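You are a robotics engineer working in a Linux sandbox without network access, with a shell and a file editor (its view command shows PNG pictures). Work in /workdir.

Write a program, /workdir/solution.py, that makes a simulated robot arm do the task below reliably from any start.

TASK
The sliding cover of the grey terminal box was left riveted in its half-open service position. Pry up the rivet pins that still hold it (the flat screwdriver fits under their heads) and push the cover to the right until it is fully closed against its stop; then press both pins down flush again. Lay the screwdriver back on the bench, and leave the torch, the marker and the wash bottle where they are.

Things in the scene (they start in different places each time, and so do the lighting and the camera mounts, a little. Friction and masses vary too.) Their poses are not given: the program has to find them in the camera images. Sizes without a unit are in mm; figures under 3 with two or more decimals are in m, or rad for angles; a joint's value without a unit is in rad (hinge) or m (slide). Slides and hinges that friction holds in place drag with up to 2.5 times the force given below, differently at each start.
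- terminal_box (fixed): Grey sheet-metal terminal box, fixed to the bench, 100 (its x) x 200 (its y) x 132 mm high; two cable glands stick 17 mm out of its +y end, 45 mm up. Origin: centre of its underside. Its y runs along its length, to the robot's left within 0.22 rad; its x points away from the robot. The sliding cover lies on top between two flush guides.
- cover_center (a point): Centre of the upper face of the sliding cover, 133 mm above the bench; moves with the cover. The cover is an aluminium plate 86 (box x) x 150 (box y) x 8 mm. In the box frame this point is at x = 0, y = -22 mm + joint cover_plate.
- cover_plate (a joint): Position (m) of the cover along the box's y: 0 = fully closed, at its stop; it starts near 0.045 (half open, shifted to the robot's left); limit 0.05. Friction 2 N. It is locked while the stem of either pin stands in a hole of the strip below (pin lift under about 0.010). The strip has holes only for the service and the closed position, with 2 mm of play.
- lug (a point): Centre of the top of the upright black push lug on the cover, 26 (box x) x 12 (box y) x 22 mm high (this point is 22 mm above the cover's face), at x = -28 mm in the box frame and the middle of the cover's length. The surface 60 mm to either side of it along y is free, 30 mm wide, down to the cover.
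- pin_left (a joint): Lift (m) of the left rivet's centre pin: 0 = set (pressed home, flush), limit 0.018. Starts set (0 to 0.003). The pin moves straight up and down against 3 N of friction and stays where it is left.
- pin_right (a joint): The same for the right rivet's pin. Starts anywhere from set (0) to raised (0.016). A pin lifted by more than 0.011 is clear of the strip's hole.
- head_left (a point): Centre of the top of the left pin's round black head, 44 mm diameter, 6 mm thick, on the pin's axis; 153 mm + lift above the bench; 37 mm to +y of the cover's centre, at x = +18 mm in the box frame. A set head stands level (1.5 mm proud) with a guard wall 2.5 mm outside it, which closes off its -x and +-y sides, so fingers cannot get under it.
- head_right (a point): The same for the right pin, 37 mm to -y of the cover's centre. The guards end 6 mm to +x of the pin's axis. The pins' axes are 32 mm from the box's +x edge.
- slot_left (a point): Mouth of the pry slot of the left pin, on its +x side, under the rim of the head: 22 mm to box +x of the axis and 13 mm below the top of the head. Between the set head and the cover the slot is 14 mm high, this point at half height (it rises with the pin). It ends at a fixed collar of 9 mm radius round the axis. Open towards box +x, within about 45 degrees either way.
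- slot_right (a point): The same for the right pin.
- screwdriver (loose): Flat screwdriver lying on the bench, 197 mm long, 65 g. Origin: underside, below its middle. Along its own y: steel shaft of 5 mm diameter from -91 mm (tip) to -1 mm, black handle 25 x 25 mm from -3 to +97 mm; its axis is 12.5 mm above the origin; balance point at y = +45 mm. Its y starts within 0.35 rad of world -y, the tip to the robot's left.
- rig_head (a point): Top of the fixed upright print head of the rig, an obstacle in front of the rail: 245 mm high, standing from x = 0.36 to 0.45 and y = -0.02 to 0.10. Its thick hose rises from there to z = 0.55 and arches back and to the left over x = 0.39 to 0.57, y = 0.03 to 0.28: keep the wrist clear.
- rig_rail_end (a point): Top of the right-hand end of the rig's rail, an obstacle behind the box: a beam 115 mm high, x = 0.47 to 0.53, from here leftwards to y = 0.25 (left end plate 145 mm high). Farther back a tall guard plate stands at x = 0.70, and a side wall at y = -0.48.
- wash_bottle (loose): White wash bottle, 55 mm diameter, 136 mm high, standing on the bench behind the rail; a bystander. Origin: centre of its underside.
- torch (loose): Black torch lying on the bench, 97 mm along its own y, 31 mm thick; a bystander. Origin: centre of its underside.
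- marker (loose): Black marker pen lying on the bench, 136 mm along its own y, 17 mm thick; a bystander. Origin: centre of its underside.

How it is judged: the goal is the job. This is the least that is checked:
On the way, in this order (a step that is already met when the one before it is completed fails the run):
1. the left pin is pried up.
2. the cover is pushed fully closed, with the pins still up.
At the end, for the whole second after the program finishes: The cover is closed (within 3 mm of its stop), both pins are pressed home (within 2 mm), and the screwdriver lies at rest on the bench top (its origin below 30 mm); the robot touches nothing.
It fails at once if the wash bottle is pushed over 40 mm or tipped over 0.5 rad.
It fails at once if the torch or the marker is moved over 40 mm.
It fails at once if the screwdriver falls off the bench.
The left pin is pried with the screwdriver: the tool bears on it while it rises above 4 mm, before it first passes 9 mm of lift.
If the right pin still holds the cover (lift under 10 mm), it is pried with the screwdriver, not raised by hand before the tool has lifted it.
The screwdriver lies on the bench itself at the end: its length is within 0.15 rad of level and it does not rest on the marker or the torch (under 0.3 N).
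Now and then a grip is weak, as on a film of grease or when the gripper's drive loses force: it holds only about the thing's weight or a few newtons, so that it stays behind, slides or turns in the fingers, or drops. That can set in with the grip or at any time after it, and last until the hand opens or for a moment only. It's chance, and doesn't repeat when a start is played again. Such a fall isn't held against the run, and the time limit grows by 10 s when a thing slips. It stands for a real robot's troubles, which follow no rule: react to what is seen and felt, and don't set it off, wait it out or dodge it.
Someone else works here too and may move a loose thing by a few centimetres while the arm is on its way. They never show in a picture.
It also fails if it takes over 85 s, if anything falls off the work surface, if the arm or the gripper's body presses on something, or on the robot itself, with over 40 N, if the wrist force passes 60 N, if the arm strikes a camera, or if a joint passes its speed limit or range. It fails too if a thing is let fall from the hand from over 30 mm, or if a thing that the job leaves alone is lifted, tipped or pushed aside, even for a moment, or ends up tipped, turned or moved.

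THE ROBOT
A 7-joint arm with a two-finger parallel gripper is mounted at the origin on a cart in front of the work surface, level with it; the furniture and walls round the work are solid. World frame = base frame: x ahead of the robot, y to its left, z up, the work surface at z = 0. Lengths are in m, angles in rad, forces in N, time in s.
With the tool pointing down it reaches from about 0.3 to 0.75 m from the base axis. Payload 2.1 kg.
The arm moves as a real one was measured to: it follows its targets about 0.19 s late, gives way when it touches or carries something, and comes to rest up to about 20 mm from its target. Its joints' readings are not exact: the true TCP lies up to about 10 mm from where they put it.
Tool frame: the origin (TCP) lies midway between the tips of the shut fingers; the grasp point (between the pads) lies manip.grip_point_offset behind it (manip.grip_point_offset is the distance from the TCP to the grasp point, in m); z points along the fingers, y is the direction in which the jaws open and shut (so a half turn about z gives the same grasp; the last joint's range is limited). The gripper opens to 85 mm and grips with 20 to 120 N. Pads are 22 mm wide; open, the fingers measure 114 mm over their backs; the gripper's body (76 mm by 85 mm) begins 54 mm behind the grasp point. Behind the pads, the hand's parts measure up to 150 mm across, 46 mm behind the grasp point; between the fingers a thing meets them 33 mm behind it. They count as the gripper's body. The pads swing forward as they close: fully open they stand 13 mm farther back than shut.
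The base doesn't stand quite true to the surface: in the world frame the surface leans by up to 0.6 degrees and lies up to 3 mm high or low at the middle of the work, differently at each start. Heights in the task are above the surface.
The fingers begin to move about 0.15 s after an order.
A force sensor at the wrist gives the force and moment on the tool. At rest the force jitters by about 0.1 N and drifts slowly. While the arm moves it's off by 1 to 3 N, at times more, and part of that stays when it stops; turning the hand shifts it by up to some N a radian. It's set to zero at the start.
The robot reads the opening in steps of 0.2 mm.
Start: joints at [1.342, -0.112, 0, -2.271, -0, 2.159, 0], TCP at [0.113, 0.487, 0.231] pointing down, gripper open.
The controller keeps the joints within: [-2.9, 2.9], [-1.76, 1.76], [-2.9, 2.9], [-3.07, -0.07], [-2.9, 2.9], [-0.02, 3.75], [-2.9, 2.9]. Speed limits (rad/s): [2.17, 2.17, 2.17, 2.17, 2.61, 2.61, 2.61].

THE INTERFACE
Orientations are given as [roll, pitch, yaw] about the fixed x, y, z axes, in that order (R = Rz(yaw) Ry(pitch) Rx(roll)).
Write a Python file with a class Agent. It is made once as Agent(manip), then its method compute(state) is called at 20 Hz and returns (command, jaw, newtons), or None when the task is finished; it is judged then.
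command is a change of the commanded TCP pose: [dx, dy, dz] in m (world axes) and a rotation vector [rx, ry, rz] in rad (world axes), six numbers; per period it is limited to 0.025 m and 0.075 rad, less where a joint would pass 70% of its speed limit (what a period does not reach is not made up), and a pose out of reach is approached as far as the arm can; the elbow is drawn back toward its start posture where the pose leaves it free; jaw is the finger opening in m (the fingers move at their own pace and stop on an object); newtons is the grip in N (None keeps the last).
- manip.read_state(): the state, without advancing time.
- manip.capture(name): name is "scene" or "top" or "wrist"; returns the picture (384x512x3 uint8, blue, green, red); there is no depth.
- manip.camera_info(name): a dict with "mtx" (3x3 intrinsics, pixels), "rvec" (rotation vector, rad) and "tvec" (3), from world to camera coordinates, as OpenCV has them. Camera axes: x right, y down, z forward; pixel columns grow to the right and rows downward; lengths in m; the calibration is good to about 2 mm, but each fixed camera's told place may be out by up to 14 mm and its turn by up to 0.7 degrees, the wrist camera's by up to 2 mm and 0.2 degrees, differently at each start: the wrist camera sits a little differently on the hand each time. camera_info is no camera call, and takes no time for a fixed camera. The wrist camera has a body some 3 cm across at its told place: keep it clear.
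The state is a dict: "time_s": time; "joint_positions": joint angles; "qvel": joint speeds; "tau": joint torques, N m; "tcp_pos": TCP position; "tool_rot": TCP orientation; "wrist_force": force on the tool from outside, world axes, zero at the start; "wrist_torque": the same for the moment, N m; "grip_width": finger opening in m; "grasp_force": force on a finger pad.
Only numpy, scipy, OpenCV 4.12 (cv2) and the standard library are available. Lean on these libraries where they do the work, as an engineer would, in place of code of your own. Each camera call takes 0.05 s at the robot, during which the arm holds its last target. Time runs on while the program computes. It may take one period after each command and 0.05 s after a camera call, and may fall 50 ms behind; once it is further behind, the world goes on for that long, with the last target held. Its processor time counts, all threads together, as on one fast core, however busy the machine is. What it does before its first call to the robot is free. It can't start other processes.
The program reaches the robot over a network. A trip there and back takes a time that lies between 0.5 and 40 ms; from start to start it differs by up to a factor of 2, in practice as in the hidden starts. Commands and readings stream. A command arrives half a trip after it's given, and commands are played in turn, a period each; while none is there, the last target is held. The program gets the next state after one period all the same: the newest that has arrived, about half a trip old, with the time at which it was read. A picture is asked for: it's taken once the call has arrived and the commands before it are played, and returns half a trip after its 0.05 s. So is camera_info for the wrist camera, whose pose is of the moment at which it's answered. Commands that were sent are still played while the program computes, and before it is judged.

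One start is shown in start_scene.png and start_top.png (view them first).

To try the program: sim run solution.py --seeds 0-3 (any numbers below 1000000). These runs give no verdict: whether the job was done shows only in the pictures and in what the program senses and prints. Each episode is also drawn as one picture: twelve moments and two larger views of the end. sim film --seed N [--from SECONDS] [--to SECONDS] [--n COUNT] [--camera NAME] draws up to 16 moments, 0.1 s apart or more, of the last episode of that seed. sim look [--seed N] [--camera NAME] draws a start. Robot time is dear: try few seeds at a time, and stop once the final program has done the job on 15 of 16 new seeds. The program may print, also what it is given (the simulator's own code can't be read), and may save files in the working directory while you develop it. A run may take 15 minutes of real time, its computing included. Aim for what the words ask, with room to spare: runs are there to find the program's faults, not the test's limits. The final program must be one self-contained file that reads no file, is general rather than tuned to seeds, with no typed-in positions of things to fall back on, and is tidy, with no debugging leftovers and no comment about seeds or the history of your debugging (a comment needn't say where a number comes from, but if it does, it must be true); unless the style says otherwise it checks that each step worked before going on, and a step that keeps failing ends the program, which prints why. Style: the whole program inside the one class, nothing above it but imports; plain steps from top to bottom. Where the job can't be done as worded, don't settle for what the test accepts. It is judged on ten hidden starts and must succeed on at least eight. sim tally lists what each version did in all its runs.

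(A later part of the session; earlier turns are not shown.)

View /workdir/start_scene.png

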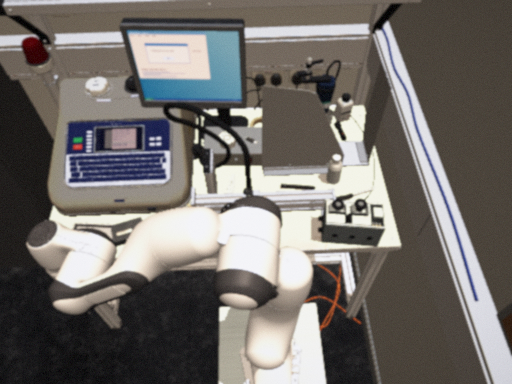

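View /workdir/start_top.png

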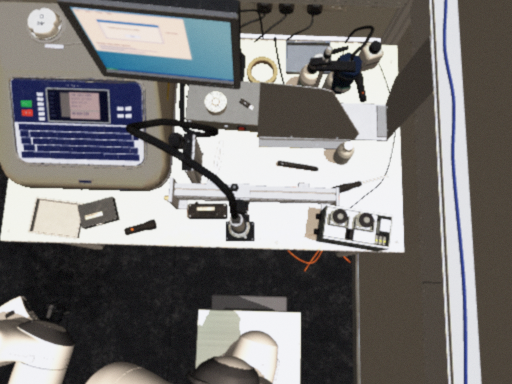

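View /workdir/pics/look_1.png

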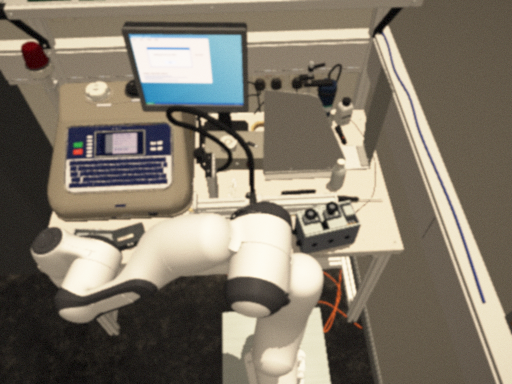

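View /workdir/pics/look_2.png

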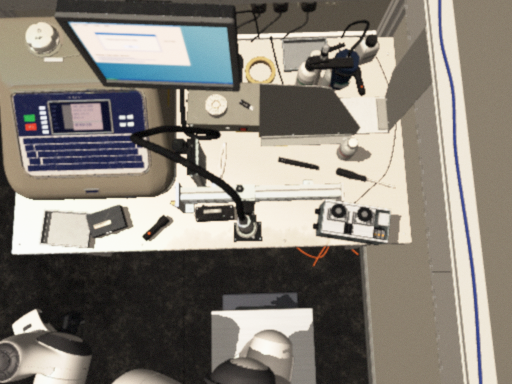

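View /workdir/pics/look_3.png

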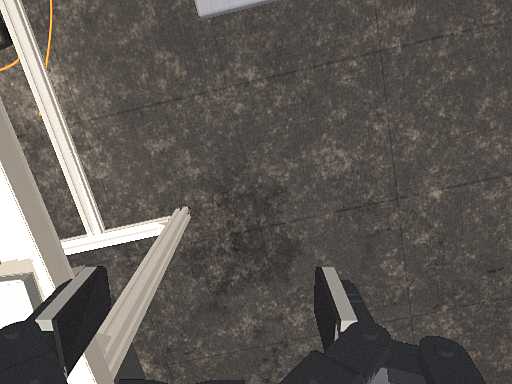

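```bash
mkdir -p /workdir/dev /workdir/data; cd /workdir; for s in 3 4 5 6 7 8 9 10 11 12 13 14; do sim look --seed $s --camera top; done; python3 -c "
import cv2,numpy as np
ims=[cv2.resize(cv2.imread(f'pics/look_{i}.png')[125:260,265:425],None,fx=2.6,fy=2.6,interpolation=cv2.INTER_CUBIC) for i in range(4,16)]
cv2.imwrite('z1.png',np.vstack([np.hstack(ims[i*4:i*4+4]) for i in range(3)]))
"
cat > dev/e0.py <<'E'
import numpy as np
class Agent:
    def __init__(s,m):
        s.m=m
    def compute(s,st):
        np.set_printoptions(precision=4,suppress=True)
        print(st, s.m.grip_point_offset, [a for a in dir(s.m) if a[0]!='_'])
        for n in ('scene','top','wrist'):
            c=s.m.camera_info(n); import cv2
            R=cv2.Rodrigues(np.array(c['rvec'],float))[0]
            print(n,c,R,-R.T@np.ravel(c['tvec']))
        return None
E
sim run dev/e0.py --seeds 0
```

View /workdir/z1.png

```text
picture: /workdir/pics/look_4.png
picture: /workdir/pics/look_5.png
picture: /workdir/pics/look_6.png
picture: /workdir/pics/look_7.png
picture: /workdir/pics/look_8.png
picture: /workdir/pics/look_9.png
picture: /workdir/pics/look_10.png
picture: /workdir/pics/look_11.png
picture: /workdir/pics/look_12.png
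picture: /workdir/pics/look_13.png
picture: /workdir/pics/look_14.png
picture: /workdir/pics/look_15.png
seed 0: ran (1.33 s)
  peaks (forces smoothed over 0.04 s; joint_speed as a share of its limit): {'wrist_N': 0.05, 'joint_speed': 0.0}
  printed:
    {'time_s': 0.0, 'joint_positions': array([ 1.342 , -0.1063,  0.    , -2.27  , -0.    ,  2.1592,  0.    ]), 'qvel': array([-0.0013, -0.0006, -0.0013, -0.0002,  0.0003,  0.0018,  0.0002]), 'tau': array([ -0.0503, -27.0129,  -0.1589,  22.7455,   0.5755,   2.5509,
            -0.0193]), 'tcp_pos': array([0.1134, 0.4868, 0.229 ]), 'tool_rot': array([3.1416, 0.0045, 1.342 ]), 'wrist_force': array([0., 0., 0.]), 'wrist_torque': array([-0.0016, -0.0011, -0.0025]), 'grasp_force': 0.0, 'grip_width': 0.085463} 0.0187 ['MotionError', 'camera_info', 'capture', 'grip_point_offset', 'read_state']
    scene {'mtx': array([[431.6289,   0.    , 257.2526],
           [  0.    , 431.6289, 187.607 ],
           [  0.    ,   0.    ,   1.    ]]), 'rvec': array([ 1.7676, -1.9595,  0.5988]), 'tvec': array([0.0431, 0.4857, 1.3366])} [[-0.0931 -0.9952 -0.03  ]
     [-0.8085  0.0932 -0.5811]
     [ 0.5811 -0.0299 -0.8133]] [-0.38    0.0376  1.3706]
    top {'mtx': array([[454.5156,   0.    , 254.1183],
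           [  0.    , 454.5156, 189.9347],
           [  0.    ,   0.    ,   1.    ]]), 'rvec': array([ 2.1194, -2.1267,  0.1929]), 'tvec': array([0.0262, 0.5475, 1.3793])} [[-0.0031 -1.     -0.0038]
     [-0.983   0.0038 -0.1836]
     [ 0.1836  0.0032 -0.983 ]] [0.285  0.0198 1.4564]
    wrist {'mtx': array([[355.3679,   0.    , 253.5456],
           [  0.    , 355.3679, 198.2826],
           [  0.    ,   0.    ,   1.    ]]), 'rvec': array([-0.3497, -3.051 , -0.4691]), 'tvec': array([-0.0171, -0.5139,  0.2276])} [[-0.9741  0.2263 -0.0004]
     [ 0.2158  0.9291  0.3004]
     [ 0.0683  0.2926 -0.9538]] [0.0787 0.4147 0.3714]
1 run
```

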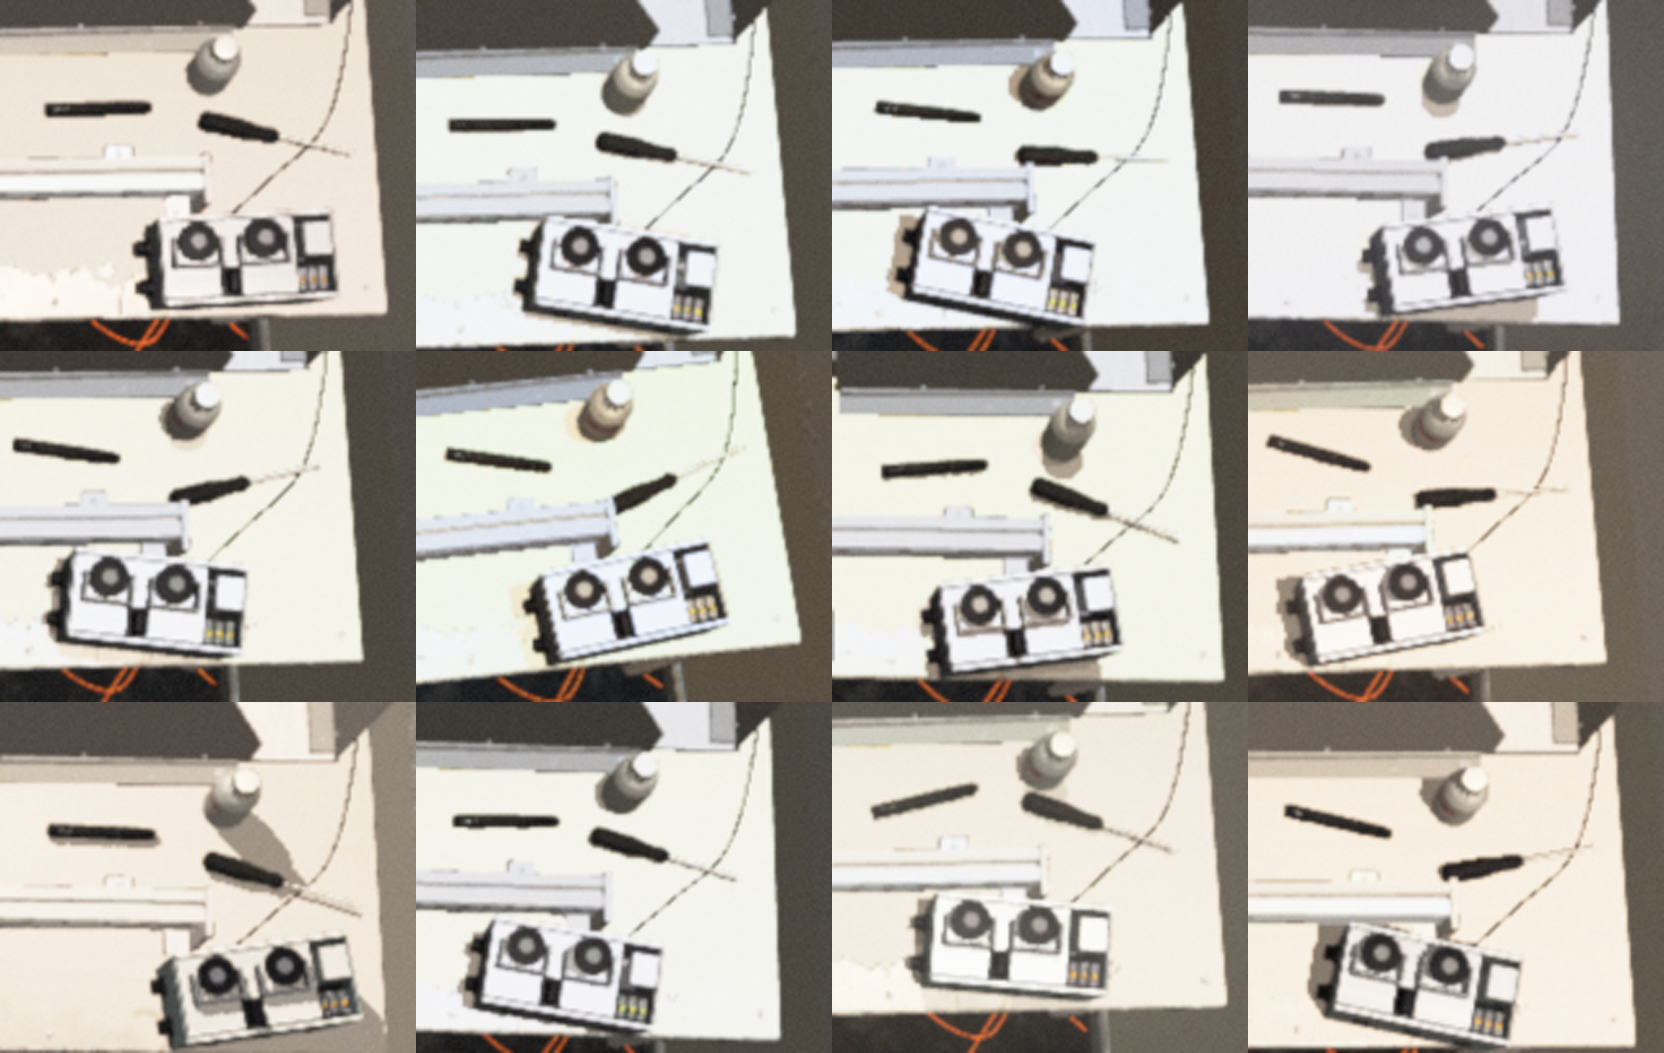

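```bash
cd /workdir; cat > dev/e1.py <<'E'
import numpy as np, cv2, pickle, time
from scipy.spatial.transform import Rotation as Rot
class Agent:
    def __init__(s,m):
        s.m=m; s.g=None; s.log=[]; s.pics=[]
    def compute(s,st):
        s.st=st
        if s.g is None:
            s.p=st['tcp_pos'].copy(); s.R=Rot.from_euler('xyz',st['tool_rot']); s.jaw=0.085; s.g=s.run()
        s.log.append((st,s.p.copy(),s.R.as_rotvec()))
        r=next(s.g,None)
        if r is None:
            pickle.dump((s.log,s.pics),open(f'/workdir/data/e1_{int(time.time()*1000)}.pkl','wb'))
        return r
    def step(s,p,R):
        c=np.r_[p-s.p,(R*s.R.inv()).as_rotvec()]; s.p=np.array(p); s.R=R
        return c,s.jaw,40
    def move(s,p,yaw,T):
        p0,R0=s.p.copy(),s.R; R1=Rot.from_euler('xyz',[np.pi,0,yaw]); w=(R1*R0.inv()).as_rotvec(); n=int(T*20)
        for i in range(1,n+1):
            u=i/n; u=u*u*(3-2*u)
            yield s.step(p0+u*(np.array(p)-p0),Rot.from_rotvec(w*u)*R0)
    def wait(s,T):
        for i in range(int(T*20)): yield s.step(s.p,s.R)
    def pic(s,n='wrist'):
        s.pics.append((n,s.m.capture(n),s.m.camera_info(n),s.m.read_state()))
    def run(s):
        s.pic('top'); s.pic('scene'); s.pic()
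        yield from s.move([0.2,0.28,0.40],1.0,1.3)
        yield from s.move([0.29,0.0,0.40],0.5,1.3)
        yield from s.move([0.46,-0.28,0.32],0,1.5)
        yield from s.wait(1); s.pic()
        yield from s.move([0.47,-0.28,0.22],0,1.)
        yield from s.wait(1); s.pic()
        yield from s.move([0.54,-0.28,0.22],0,1.)
        yield from s.wait(1); s.pic()
        for ax in range(3):
            for d in (0.012,-0.012):
                p=s.p.copy(); p[ax]+=d
                yield from s.move(p,0,1.0)
                yield from s.wait(.3)
        s.jaw=0.045
        yield from s.move([0.57,-0.30,0.25],1.57,2.)
        yield from s.wait(1); s.pic()
        s.jaw=0.0
        yield from s.move([0.57,-0.30,0.17],1.57,1.)
        yield from s.wait(1); s.pic()
E
sim run dev/e1.py --seeds 0-1; ls data pics
cat > dev/v1.py <<'E'
import pickle,glob,numpy as np,cv2
from scipy.spatial.transform import Rotation as Rot
np.set_printoptions(precision=4,suppress=True,linewidth=200)
for k,f in enumerate(sorted(glob.glob('data/e1_*'))):
    log,pics=pickle.load(open(f,'rb'))
    for n,im,c,st in pics:
        if n=='wrist':
            R=cv2.Rodrigues(c['rvec'])[0]; C=-R.T@c['tvec']; T=Rot.from_euler('xyz',st['tool_rot']).as_matrix()
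            print(st['tcp_pos'],st['tool_rot'],T.T@(C-st['tcp_pos']),Rot.from_matrix(T.T@R.T).as_rotvec(),st['wrist_force'])
    w=[p[1] for p in pics[2:]]
    cv2.imwrite(f'z{k+1}.png',np.vstack([np.hstack(w[:3]),np.hstack(w[3:6])]))
    if k==0:
      for st,p,r in log[::3]: print(round(st['time_s'],2),p,(st['tcp_pos']-p)*1000,(Rot.from_euler('xyz',st['tool_rot'])*Rot.from_rotvec(r).inv()).as_rotvec(),st['wrist_force'].round(1),round(st['grip_width'],4))
E
python3 dev/v1.py
```

View /workdir/z1.png

View /workdir/z2.png

```text
seed 0: ran (24.12 s)
  peaks (forces smoothed over 0.04 s; joint_speed as a share of its limit): {'wrist_N': 1.62, 'joint_speed': 0.44}
seed 1: ran (23.88 s)
  peaks (forces smoothed over 0.04 s; joint_speed as a share of its limit): {'wrist_N': 1.61, 'joint_speed': 0.44}
seed 0 drawn, picture: /workdir/pics/film_3_0.png
seed 1 drawn, picture: /workdir/pics/film_3_1.png
2 run
data:
e1_1799216048566.pkl
e1_1799216048627.pkl

pics:
film_3_0.png
film_3_1.png
look_1.png
look_10.png
look_11.png
look_12.png
look_13.png
look_14.png
look_15.png
look_2.png
look_3.png
look_4.png
look_5.png
look_6.png
look_7.png
look_8.png
look_9.png
[0.1134 0.4868 0.229 ] [-3.1416  0.0045  1.342 ] [-0.0787 -0.0174 -0.1421] [-0.2433  0.2429 -1.5576] [ 0.0126 -0.1685  0.0338]
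[ 0.4553 -0.2777  0.3186] [ 3.1374  0.0091 -0.0127] [-0.0787 -0.0174 -0.1421] [-0.2433  0.2428 -1.5577] [ 0.408  -0.8031 -0.2361]
[ 0.4679 -0.2798  0.219 ] [ 3.1412  0.0224 -0.0122] [-0.0787 -0.0174 -0.1421] [-0.2433  0.2428 -1.5577] [ 0.5961 -0.3835 -0.26  ]
[ 0.5394 -0.2808  0.2163] [ 3.1311 -0.0136  0.0197] [-0.0787 -0.0174 -0.1421] [-0.2433  0.2428 -1.5577] [ 0.3955 -1.0286 -0.109 ]
[ 0.5695 -0.2965  0.2459] [ 3.1314 -0.0112  1.5523] [-0.0787 -0.0174 -0.1421] [-0.2433  0.2428 -1.5576] [-0.086   0.2081 -0.248 ]
[ 0.5682 -0.2975  0.1675] [-3.1189 -0.0214  1.5537] [-0.0787 -0.0174 -0.1421] [-0.2433  0.2428 -1.5577] [-0.1679  0.4033 -0.1196]
0.0 [0.1134 0.4868 0.229 ] [0. 0. 0.] [-0. -0.  0.] [0. 0. 0.] 0.0855
0.43 [0.1165 0.4792 0.2353] [-3.1796  7.6336 -6.298 ] [-0.0001  0.0001  0.0126] [-0.1 -0.1  0. ] 0.0855
0.58 [0.1251 0.4588 0.2521] [-11.4255  27.9425 -22.8859] [-0.0001  0.0002  0.0457] [-0.9  0.4 -0.9] 0.0851
0.73 [0.1373 0.4296 0.2763] [-17.9977  51.7076 -40.604 ] [-0.002   0.0018  0.0802] [-1.   1.1 -1.4] 0.0851
0.88 [0.1517 0.3953 0.3047] [-19.4618  65.893  -49.4197] [-0.0092  0.0083  0.0989] [-1.   0.5 -1.4] 0.0851
1.03 [0.1666 0.3597 0.3341] [-18.2145  70.0852 -48.177 ] [-0.0107  0.0139  0.1049] [-0.   1.3  0.2] 0.0851
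1.18 [0.1804 0.3267 0.3614] [-15.9226  65.4784 -41.2316] [-0.0081  0.0146  0.1019] [ 0.4  0.1 -0. ] 0.0851
1.33 [0.1916 0.3    0.3835] [-12.9621  54.2748 -31.5113] [-0.0022  0.0133  0.0901] [-0.7  0.  -0. ] 0.0851
1.48 [0.1985 0.2835 0.3971] [ -8.732   37.9187 -20.0003] [0.0058 0.0108 0.0673] [ 0.5 -0.4  0.7] 0.0851
1.63 [0.2004 0.2788 0.4   ] [-3.673  19.0937 -6.7643] [0.0139 0.0076 0.0364] [ 0.6 -1.   1. ] 0.0851
1.78 [0.2057 0.2622 0.4   ] [-6.2119 25.145   0.7809] [0.0208 0.0049 0.0455] [-0.6 -0.1  0.5] 0.0851
1.93 [0.2161 0.23   0.4   ] [-12.6298  49.2847   1.813 ] [0.0145 0.005  0.0846] [-0.   1.2  0.3] 0.0851
2.08 [0.2297 0.1876 0.4   ] [-15.6545  70.4744   0.8703] [-0.0012  0.0059  0.1141] [-0.5  1.5 -0.3] 0.0851
2.23 [0.245 0.14  0.4  ] [-14.9481  80.3226   1.5288] [-0.0094  0.0091  0.119 ] [-0.1  1.5  0. ] 0.0851
2.38 [0.2603 0.0924 0.4   ] [-13.3525  79.6344   3.4597] [-0.006   0.0101  0.1153] [-0.1  0.  -0.7] 0.0851
2.53 [0.2739 0.05   0.4   ] [-11.571   70.8894   4.6121] [0.004  0.0065 0.1049] [-1.3 -0.5  0.2] 0.0851
2.68 [0.2843 0.0178 0.4   ] [-8.9198 55.9781  4.5054] [ 0.0142 -0.0008  0.0828] [ 0.3 -1.  -0.8] 0.0851
2.83 [0.2896 0.0012 0.4   ] [-5.2924 34.7144  3.3112] [ 0.0192 -0.004   0.0471] [ 0.9 -0.6 -0.3] 0.0851
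2.98 [ 0.2922 -0.0036  0.399 ] [-5.22   15.0468  3.2088] [ 0.0205 -0.0025  0.0138] [ 0.2 -1.1  0. ] 0.0851
3.13 [ 0.3026 -0.0207  0.3941] [-15.2063  19.4136   7.2448] [ 0.0155 -0.0004  0.0265] [ 0.2 -0.7 -0. ] 0.0851
3.28 [ 0.3198 -0.0491  0.386 ] [-28.0372  37.0472  12.6279] [ 0.0088 -0.0004  0.057 ] [-0.   0.4 -0. ] 0.0851
3.43 [ 0.3418 -0.0853  0.3756] [-37.457   55.0845  16.2853] [ 0.0072 -0.0071  0.0832] [-0.4  0.9  0.7] 0.0851
3.58 [ 0.3665 -0.126   0.364 ] [-43.701   66.6454  16.6248] [ 0.0156 -0.013   0.0988] [ 0.2  0.3 -0.1] 0.0851
3.73 [ 0.3919 -0.1678  0.352 ] [-46.6112  70.4913  17.022 ] [ 0.0223 -0.0195  0.1045] [ 0.3  0.1 -0.2] 0.0851
3.88 [ 0.4159 -0.2074  0.3407] [-46.8966  66.7511  17.0087] [ 0.0145 -0.0221  0.1023] [ 1.3 -0.8 -0.2] 0.0851
4.03 [ 0.4366 -0.2414  0.331 ] [-44.2241  60.0701  15.5594] [ 0.0106 -0.0201  0.0906] [-0.1 -0.5  0.3] 0.0851
4.18 [ 0.4517 -0.2664  0.3239] [-37.5525  49.3574  12.3168] [ 0.0108 -0.0151  0.0687] [ 0.8 -1.9 -0.2] 0.0851
4.33 [ 0.4594 -0.2791  0.3203] [-26.728   32.6033   6.6945] [ 0.0089 -0.0065  0.0378] [ 0.5 -1.2 -0.3] 0.0851
4.48 [ 0.46 -0.28  0.32] [-14.3023  12.8742  -0.566 ] [0.0054 0.0049 0.0047] [ 0.8 -0.9 -0.5] 0.0851
4.63 [ 0.46 -0.28  0.32] [-7.9855  3.3353 -4.7036] [ 0.0007  0.0141 -0.009 ] [ 0.8 -1.1 -0.6] 0.0851
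4.78 [ 0.46 -0.28  0.32] [-5.3563  2.4351 -4.4948] [-0.0021  0.0145 -0.011 ] [ 0.5 -0.8 -0.5] 0.0851
4.93 [ 0.46 -0.28  0.32] [-4.5859  2.5709 -3.1261] [-0.0033  0.0121 -0.0117] [ 0.6 -0.3 -0.3] 0.0851
5.08 [ 0.46 -0.28  0.32] [-4.6709  2.3553 -2.5746] [-0.0036  0.0111 -0.0124] [ 0.4 -0.6 -0.3] 0.0851
5.23 [ 0.46 -0.28  0.32] [-4.7556  2.2229 -2.1248] [-0.0037  0.0103 -0.0126] [ 0.3 -0.9  0. ] 0.0851
5.38 [ 0.46 -0.28  0.32] [-4.7547  2.2293 -1.7307] [-0.004   0.0096 -0.0127] [ 0.4 -0.5 -0. ] 0.0851
5.66 [ 0.4606 -0.28    0.3139] [-5.4183  2.1494  4.8406] [-0.0043  0.0088 -0.0128] [ 0.4 -0.7 -0.2] 0.0851
5.81 [ 0.4622 -0.28    0.2984] [-6.9352  2.2954 19.3289] [-0.0031  0.0104 -0.0129] [ 0.3 -0.2  0. ] 0.0851
5.96 [ 0.4643 -0.28    0.2775] [-6.7677  1.6852 33.2364] [-0.0027  0.0118 -0.0129] [ 0.7 -0.8  1.3] 0.0851
6.11 [ 0.4665 -0.28    0.2552] [-5.5168  0.8197 37.594 ] [-0.0038  0.012  -0.0126] [ 0.5 -0.5  0.6] 0.0851
6.26 [ 0.4684 -0.28    0.2356] [-4.6997  0.4574 33.2817] [-0.0041  0.0147 -0.0122] [-0.1 -1.1 -0.1] 0.0851
6.41 [ 0.4697 -0.28    0.2228] [-3.9339  0.3785 23.1079] [-0.0038  0.0178 -0.0119] [ 0.3 -0.7 -0.5] 0.0851
6.56 [ 0.47 -0.28  0.22] [-2.9417  0.3545  8.4544] [-0.0034  0.0209 -0.0117] [-0.3 -1.2 -1. ] 0.0851
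6.71 [ 0.47 -0.28  0.22] [-2.516   0.2397  0.0053] [-0.0028  0.0241 -0.0118] [ 0.9 -0.3 -0.7] 0.0851
6.86 [ 0.47 -0.28  0.22] [-2.3145  0.0462 -0.7457] [-0.0025  0.0239 -0.012 ] [ 0.2 -0.4 -0.5] 0.0851
7.01 [ 0.47 -0.28  0.22] [-2.2963 -0.099  -0.8007] [-0.0021  0.0234 -0.0123] [ 0.2 -0.5 -0.2] 0.0851
7.16 [ 0.47 -0.28  0.22] [-2.2416 -0.0541 -0.861 ] [-0.0016  0.0231 -0.0123] [ 0.2 -0.3 -0.1] 0.0851
7.31 [ 0.47 -0.28  0.22] [-2.1935  0.0318 -0.9263] [-0.0012  0.0229 -0.0123] [ 0.5 -0.4 -0.3] 0.0851
7.46 [ 0.47 -0.28  0.22] [-2.1344  0.1045 -0.984 ] [-0.0007  0.0227 -0.0122] [ 0.4 -0.5 -0.3] 0.0851
7.73 [ 0.472 -0.28   0.22 ] [-4.0529  0.1377 -1.048 ] [-0.      0.0223 -0.0123] [ 0.7 -0.2 -0.3] 0.0851
7.88 [ 0.4809 -0.28    0.22  ] [-12.7543   0.3057  -1.0268] [-0.0001  0.0218 -0.0118] [ 0.6 -0.6 -0. ] 0.0851
8.03 [ 0.4946 -0.28    0.22  ] [-24.1693   2.1832  -0.7337] [-0.0003  0.0187 -0.0078] [ 0.2 -0.7 -0.4] 0.0851
8.18 [ 0.5102 -0.28    0.22  ] [-31.459    4.2712   0.7486] [-0.0012  0.0123 -0.0006] [-0.1 -0.4  0. ] 0.0851
8.33 [ 0.5249 -0.28    0.22  ] [-31.4606   4.5847   1.6031] [-0.0042  0.0041  0.0084] [ 0.4 -1.4  0.6] 0.0851
8.48 [ 0.5357 -0.28    0.22  ] [-25.627    3.6731   0.621 ] [-0.0077 -0.0029  0.0171] [ 0.5 -0.8  0.4] 0.0851
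8.63 [ 0.54 -0.28  0.22] [-14.8691   2.2032  -1.3447] [-0.0115 -0.008   0.0206] [ 0.7 -1.2 -0.5] 0.0851
8.78 [ 0.54 -0.28  0.22] [-4.8185  0.74   -3.2664] [-0.0144 -0.0108  0.0215] [ 1.5 -0.6 -0. ] 0.0851
8.93 [ 0.54 -0.28  0.22] [-1.3738 -0.5137 -4.3265] [-0.0148 -0.0114  0.0213] [ 0.3 -0.6 -0.1] 0.0851
9.08 [ 0.54 -0.28  0.22] [-1.1013 -1.2633 -3.9569] [-0.014  -0.0118  0.0203] [-0.1 -1.  -0. ] 0.0851
9.23 [ 0.54 -0.28  0.22] [-0.9716 -1.463  -3.5875] [-0.0132 -0.0124  0.0199] [ 0.2 -0.8  0. ] 0.0851
9.38 [ 0.54 -0.28  0.22] [-0.8361 -1.2615 -3.5891] [-0.0124 -0.0129  0.02  ] [ 0.5 -0.5 -0.1] 0.0851
9.53 [ 0.54 -0.28  0.22] [-0.7239 -1.027  -3.6396] [-0.0115 -0.0132  0.0199] [ 0.6 -0.8 -0.3] 0.0851
9.81 [ 0.5401 -0.28    0.22  ] [-0.6777 -0.7762 -3.6888] [-0.0102 -0.0139  0.0196] [ 0.4 -1.1 -0.1] 0.0851
9.96 [ 0.5412 -0.28    0.22  ] [-1.808  -0.767  -3.6782] [-0.0099 -0.0141  0.0194] [ 0.3 -1.2  0.1] 0.0851
10.11 [ 0.5434 -0.28    0.22  ] [-3.575  -0.4834 -3.3909] [-0.0094 -0.0146  0.0193] [ 0.3 -0.6  0.2] 0.0851
10.26 [ 0.546 -0.28   0.22 ] [-5.0016 -0.0133 -2.7484] [-0.009  -0.0154  0.0191] [ 0.2 -0.8 -0.2] 0.0851
10.41 [ 0.5486 -0.28    0.22  ] [-5.4789  0.3511 -2.4343] [-0.0087 -0.016   0.019 ] [ 0.2 -0.3  0. ] 0.0851
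10.56 [ 0.5508 -0.28    0.22  ] [-4.9747  0.5537 -2.5336] [-0.0083 -0.0162  0.019 ] [ 0.4 -0.5  0. ] 0.0851
10.71 [ 0.5519 -0.28    0.22  ] [-3.5853  0.605  -2.7749] [-0.0078 -0.0163  0.0189] [ 0.5 -0.7  0.3] 0.0851
10.86 [ 0.552 -0.28   0.22 ] [-1.7488  0.5555 -3.0118] [-0.0074 -0.0163  0.0188] [ 0.3 -0.5  0.2] 0.0851
11.01 [ 0.552 -0.28   0.22 ] [-0.8488  0.4107 -3.1717] [-0.0069 -0.0163  0.0186] [ 0.6 -0.5 -0.4] 0.0851
11.16 [ 0.5517 -0.28    0.22  ] [-0.3393  0.2931 -3.1598] [-0.0064 -0.0165  0.0184] [ 0.2 -0.5 -0.4] 0.0851
11.31 [ 0.5501 -0.28    0.22  ] [ 1.1996  0.2696 -3.1261] [-0.006  -0.0167  0.0182] [ 0.2 -0.6 -0.5] 0.0851
11.46 [ 0.5478 -0.28    0.22  ] [ 3.3425  0.0348 -3.1614] [-0.0055 -0.0166  0.0177] [ 0.5 -0.7 -0.5] 0.0851
11.61 [ 0.5451 -0.28    0.22  ] [ 5.5371 -0.6164 -3.2181] [-0.005  -0.0163  0.0163] [ 0.2 -0.5 -0.1] 0.0851
11.76 [ 0.5426 -0.28    0.22  ] [ 7.3866 -1.5457 -3.2736] [-0.0045 -0.0159  0.0144] [ 0.5 -0.8  0.1] 0.0851
11.91 [ 0.5407 -0.28    0.22  ] [ 8.5703 -2.5022 -3.3332] [-0.004  -0.0155  0.0125] [ 1.  -0.6 -0.1] 0.0851
12.06 [ 0.54 -0.28  0.22] [ 8.7457 -3.2734 -3.3798] [-0.0036 -0.0151  0.0109] [ 0.7 -0.5 -0.5] 0.0851
12.21 [ 0.54 -0.28  0.22] [ 8.4437 -3.679  -3.4319] [-0.0032 -0.015   0.01  ] [ 0.5 -0.6 -0.3] 0.0851
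12.36 [ 0.54 -0.28  0.22] [ 8.4211 -3.6824 -3.4545] [-0.0028 -0.0151  0.01  ] [ 0.5 -0.4 -0.3] 0.0851
12.51 [ 0.54   -0.2793  0.22  ] [ 8.4898 -4.2575 -3.4727] [-0.0025 -0.0153  0.0102] [ 0.6 -0.3 -0.2] 0.0851
12.66 [ 0.54   -0.2774  0.22  ] [ 8.5823 -5.8118 -3.5402] [-0.0021 -0.0153  0.0106] [ 0.7 -0.5 -0. ] 0.0851
12.81 [ 0.54   -0.2749  0.22  ] [ 8.837  -7.1709 -3.9022] [-0.0013 -0.0148  0.0124] [ 0.8 -0.1 -0.1] 0.0851
12.96 [ 0.54   -0.2722  0.22  ] [ 9.2588 -7.8349 -4.5337] [-0.     -0.014   0.0152] [ 0.7 -1.   0.2] 0.0851
13.11 [ 0.54   -0.2699  0.22  ] [ 9.7556 -7.7813 -5.274 ] [ 0.0016 -0.013   0.0161] [ 0.6 -0.4 -0.1] 0.0851
13.26 [ 0.54   -0.2683  0.22  ] [10.1431 -6.9742 -5.8901] [ 0.003  -0.0121  0.0161] [ 0.3 -0.8 -0.4] 0.0851
13.41 [ 0.54  -0.268  0.22 ] [10.1823 -5.4117 -6.0058] [ 0.004  -0.0116  0.0161] [ 0.  -0.4 -0.1] 0.0851
13.56 [ 0.54  -0.268  0.22 ] [10.0203 -4.4313 -5.7893] [ 0.0044 -0.0117  0.016 ] [ 0.1 -0.4 -0.1] 0.0851
13.71 [ 0.54   -0.2681  0.22  ] [ 9.8543 -4.1715 -5.601 ] [ 0.0044 -0.0118  0.016 ] [ 0.3 -0.8 -0.1] 0.0851
13.86 [ 0.54   -0.2692  0.22  ] [ 9.7867 -2.9801 -5.6199] [ 0.0044 -0.0117  0.016 ] [ 0.4 -0.8 -0.2] 0.0851
14.01 [ 0.54   -0.2714  0.22  ] [ 9.7737 -0.8583 -5.617 ] [ 0.0044 -0.0117  0.016 ] [ 0.4 -0.5 -0.1] 0.0851
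14.16 [ 0.54  -0.274  0.22 ] [ 9.4419  1.0836 -5.6202] [ 0.0044 -0.0117  0.0147] [ 0.4 -0.3 -0. ] 0.0851
14.31 [ 0.54   -0.2766  0.22  ] [ 8.5631  1.9434 -5.6184] [ 0.0044 -0.0117  0.0116] [ 0.3 -0.4  0. ] 0.0851
14.46 [ 0.54   -0.2788  0.22  ] [ 7.4885  1.942  -5.6296] [ 0.0044 -0.0117  0.0077] [ 0.5 -0.9 -0.3] 0.0851
14.61 [ 0.54   -0.2799  0.22  ] [ 6.5609  1.2722 -5.6199] [ 0.0044 -0.0117  0.0043] [ 0.6 -0.9 -0.2] 0.0851
14.76 [ 0.54 -0.28  0.22] [ 5.9449  0.1604 -5.6202] [ 0.0044 -0.0117  0.0021] [ 0.5 -0.6 -0.4] 0.0851
14.91 [ 0.54 -0.28  0.22] [ 5.7361 -0.2599 -5.6273] [ 0.0043 -0.0117  0.0014] [ 0.6 -0.7 -0.2] 0.0851
15.06 [ 0.54   -0.28    0.2203] [ 5.7372 -0.2579 -5.955 ] [ 0.0043 -0.0117  0.0014] [ 0.6 -0.5 -0.2] 0.0851
15.21 [ 0.54   -0.28    0.2219] [ 5.7381 -0.2499 -7.4989] [ 0.0044 -0.0117  0.0014] [ 0.5 -0.7 -0.2] 0.0851
15.36 [ 0.54   -0.28    0.2242] [ 5.7463 -0.2362 -9.8392] [ 0.0044 -0.0117  0.0014] [ 0.6 -0.7 -0.2] 0.0851
15.51 [ 0.54   -0.28    0.2269] [  5.8137  -0.293  -12.0645] [ 0.004  -0.0124  0.0013] [ 0.4 -0.8 -0.3] 0.0851
15.66 [ 0.54   -0.28    0.2294] [  6.0185  -0.4042 -12.7973] [ 0.0029 -0.0147  0.0013] [ 1.3 -0.6 -0.7] 0.0851
15.81 [ 0.54   -0.28    0.2313] [  5.7303  -0.301  -12.0288] [ 0.0026 -0.0155  0.0013] [ 0.4 -0.6 -0.2] 0.0851
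15.96 [ 0.54  -0.28   0.232] [  5.5594  -0.2312 -10.1149] [ 0.0025 -0.0161  0.0013] [ 0.5 -0.2 -0.1] 0.0851
16.11 [ 0.54  -0.28   0.232] [ 5.5023 -0.2497 -8.5518] [ 0.0023 -0.0165  0.0012] [ 0.4 -0.4 -0. ] 0.0851
16.26 [ 0.54  -0.28   0.232] [ 5.4714 -0.3001 -8.3031] [ 0.0023 -0.0166  0.0011] [ 0.5 -0.5 -0.2] 0.0851
16.41 [ 0.54   -0.28    0.2313] [ 5.4266 -0.3092 -7.5833] [ 0.0024 -0.0165  0.0011] [ 0.3 -0.5 -0.1] 0.0851
16.56 [ 0.54   -0.28    0.2294] [ 5.422  -0.3268 -5.7082] [ 0.0024 -0.0165  0.001 ] [ 0.4 -0.5 -0.2] 0.0851
16.71 [ 0.54   -0.28    0.2269] [ 5.417  -0.3278 -3.2079] [ 0.0025 -0.0165  0.001 ] [ 0.5 -0.4 -0.1] 0.0851
16.86 [ 0.54   -0.28    0.2242] [ 5.4198 -0.3504 -0.5306] [ 0.0025 -0.0166  0.001 ] [ 0.4 -0.5 -0.2] 0.0851
17.01 [ 0.54   -0.28    0.2219] [ 5.3963 -0.3595  1.8072] [ 0.0026 -0.0166  0.0009] [ 0.5 -0.6 -0.2] 0.0851
17.16 [ 0.54   -0.28    0.2203] [ 5.166  -0.2594  2.7964] [ 0.0031 -0.0157  0.0009] [ 0.3 -0.5  0. ] 0.0851
17.31 [ 0.54 -0.28  0.22] [4.5498 0.0592 1.4994] [ 0.0045 -0.0131  0.0008] [ 0.1 -0.7 -0.3] 0.0851
17.46 [ 0.54 -0.28  0.22] [4.2354 0.2223 0.2737] [ 0.0055 -0.0112  0.0008] [ 0.3 -1.2 -0.3] 0.0851
17.61 [ 0.5401 -0.28    0.2201] [ 4.127   0.2653 -0.0394] [ 0.0057 -0.0108 -0.0021] [ 0.2 -1.1 -0.5] 0.0851
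17.76 [ 0.5408 -0.2806  0.2208] [ 3.3606  0.8426 -0.832 ] [ 0.006  -0.0107 -0.0431] [ 0.2 -1.2 -0.5] 0.0836
17.91 [ 0.5424 -0.2816  0.2224] [ 2.1402  2.6219 -2.4291] [ 0.0069 -0.0108 -0.1138] [ 0.6 -0.5 -0.4] 0.0633
18.06 [ 0.5447 -0.2831  0.2247] [ 0.1449  4.6237 -4.6871] [ 0.0082 -0.0109 -0.1715] [ 0.4 -0.2 -0.2] 0.0451
18.21 [ 0.5474 -0.285   0.2274] [-2.5988  6.1086 -7.2404] [ 0.0093 -0.0115 -0.2162] [-0.3 -0.6 -0.6] 0.0451
18.36 [ 0.5506 -0.287   0.2306] [-4.1141  6.7759 -8.0136] [ 0.0087 -0.0163 -0.2489] [ 0.2 -0.5  0.6] 0.0451
18.51 [ 0.5539 -0.2893  0.2339] [-5.1314  7.3753 -7.6501] [ 0.009  -0.0184 -0.2696] [ 0.1 -0.3 -0.3] 0.0451
18.66 [ 0.5572 -0.2915  0.2372] [-5.7396  7.7934 -7.4637] [ 0.01   -0.018  -0.2784] [ 0.4  0.  -0.5] 0.0451
18.81 [ 0.5605 -0.2937  0.2405] [-5.9221  7.8774 -7.5721] [ 0.0109 -0.0166 -0.2754] [0.7 0.9 0. ] 0.0451
18.96 [ 0.5635 -0.2957  0.2435] [-5.7909  7.7074 -7.6095] [ 0.0116 -0.015  -0.2606] [ 0.4  0.2 -0.1] 0.0451
19.11 [ 0.5661 -0.2974  0.2461] [-5.3635  7.3135 -7.3187] [ 0.0119 -0.0135 -0.234 ] [-0.3  0.2 -0.1] 0.0451
19.26 [ 0.5682 -0.2988  0.2482] [-4.6412  6.7473 -6.7289] [ 0.0118 -0.0122 -0.1956] [-0.7  0.  -0.4] 0.0451
19.41 [ 0.5695 -0.2997  0.2495] [-3.5939  5.9835 -5.8906] [ 0.0116 -0.0113 -0.1453] [-0.1  0.2 -0.4] 0.0451
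19.56 [ 0.57 -0.3   0.25] [-2.2194  5.0042 -4.866 ] [ 0.0112 -0.0106 -0.0833] [ 0.2  0.2 -0. ] 0.0451
19.71 [ 0.57 -0.3   0.25] [-0.9846  4.2458 -4.1285] [ 0.0111 -0.0105 -0.0369] [-0.4  0.   0.1] 0.0451
19.86 [ 0.57 -0.3   0.25] [-0.4688  3.9638 -4.0792] [ 0.0113 -0.0105 -0.0234] [-0.4  0.1 -0.2] 0.0451
20.01 [ 0.57 -0.3   0.25] [-0.3582  3.8884 -4.1493] [ 0.0113 -0.0104 -0.02  ] [-0.4  0.3 -0.1] 0.0451
20.16 [ 0.57 -0.3   0.25] [-0.3432  3.8959 -4.1295] [ 0.0113 -0.0104 -0.0189] [-0.2  0.4  0. ] 0.0451
20.31 [ 0.57 -0.3   0.25] [-0.3369  3.8747 -4.102 ] [ 0.0113 -0.0104 -0.0184] [-0.4  0.4 -0. ] 0.0451
20.46 [ 0.57 -0.3   0.25] [-0.342   3.8844 -4.112 ] [ 0.0113 -0.0104 -0.018 ] [-0.3  0.3 -0.1] 0.0451
20.73 [ 0.57   -0.3     0.2494] [-0.62    3.3529 -3.5366] [ 0.011  -0.0103 -0.0178] [-0.3  0.5 -0.1] 0.0451
20.88 [ 0.57   -0.3     0.2417] [-0.7741  3.0975  4.082 ] [ 0.0108 -0.0099 -0.0178] [-0.4  0.2  0.2] 0.0436
21.03 [ 0.57   -0.3     0.2275] [-1.1294  3.1122 15.9355] [ 0.0119 -0.0064 -0.0178] [-0.4  0.3  0.2] 0.0217
21.18 [ 0.57 -0.3   0.21] [-2.2184  3.6685 25.0317] [ 0.0177  0.0053 -0.0178] [-0.4  0.1  0.7] 0.0006
21.33 [ 0.57   -0.3     0.1925] [-2.2199  3.6223 27.6528] [ 0.0226  0.0143 -0.0178] [0.2 0.1 0.6] 0.0
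21.48 [ 0.57   -0.3     0.1783] [-1.4379  3.2235 22.7244] [ 0.0241  0.0163 -0.0179] [-0.5  0.2 -0.1] 0.0
21.63 [ 0.57   -0.3     0.1706] [-1.3082  3.2008 12.7124] [ 0.0252  0.0181 -0.0179] [-0.2  0.4 -0.9] 0.0
21.78 [ 0.57 -0.3   0.17] [-1.4953  3.2453  1.3726] [ 0.0259  0.0198 -0.0178] [-0.1  0.7 -0.5] 0.0
21.93 [ 0.57 -0.3   0.17] [-1.6603  3.1998 -2.4218] [ 0.0259  0.0212 -0.0175] [-0.3  0.1  0.1] 0.0
22.08 [ 0.57 -0.3   0.17] [-1.5169  3.0274 -2.3875] [ 0.0248  0.021  -0.0172] [-0.4  0.1  0.3] 0.0
22.23 [ 0.57 -0.3   0.17] [-1.5314  2.9122 -2.4142] [ 0.0241  0.0212 -0.017 ] [-0.5  0.2  0.2] 0.0
22.38 [ 0.57 -0.3   0.17] [-1.5931  2.784  -2.4433] [ 0.0233  0.0216 -0.0167] [-0.4  0.4  0.1] 0.0
22.53 [ 0.57 -0.3   0.17] [-1.6668  2.6515 -2.4641] [ 0.0227  0.022  -0.0165] [-0.3  0.4  0.1] 0.0
22.68 [ 0.57 -0.3   0.17] [-1.7142  2.5555 -2.4687] [ 0.0221  0.0223 -0.0162] [-0.3  0.2 -0.2] 0.0
[0.1134 0.4868 0.229 ] [3.1416 0.0045 1.342 ] [-0.0787 -0.0174 -0.1421] [-0.2433  0.2429 -1.5576] [-0.0526 -0.0493 -0.0785]
[ 0.4553 -0.2777  0.3185] [ 3.1374  0.0092 -0.0127] [-0.0787 -0.0174 -0.1421] [-0.2432  0.2428 -1.5576] [-0.451   0.3712  0.2503]
[ 0.4679 -0.2798  0.219 ] [ 3.1412  0.0225 -0.0122] [-0.0787 -0.0174 -0.1421] [-0.2433  0.2429 -1.5576] [-0.6066  0.3172  0.2525]
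[ 0.5394 -0.2808  0.2163] [ 3.131  -0.0136  0.0197] [-0.0787 -0.0174 -0.1421] [-0.2433  0.2428 -1.5576] [-0.5402  0.3957  0.1373]
[ 0.5695 -0.2964  0.2459] [ 3.1314 -0.0113  1.5522] [-0.0787 -0.0174 -0.1421] [-0.2433  0.2428 -1.5577] [ 0.0703  0.0079 -0.4065]
[ 0.5683 -0.2975  0.1675] [-3.1189 -0.0215  1.5536] [-0.0787 -0.0174 -0.1421] [-0.2433  0.2428 -1.5576] [0.1366 0.5094 0.2428]
```

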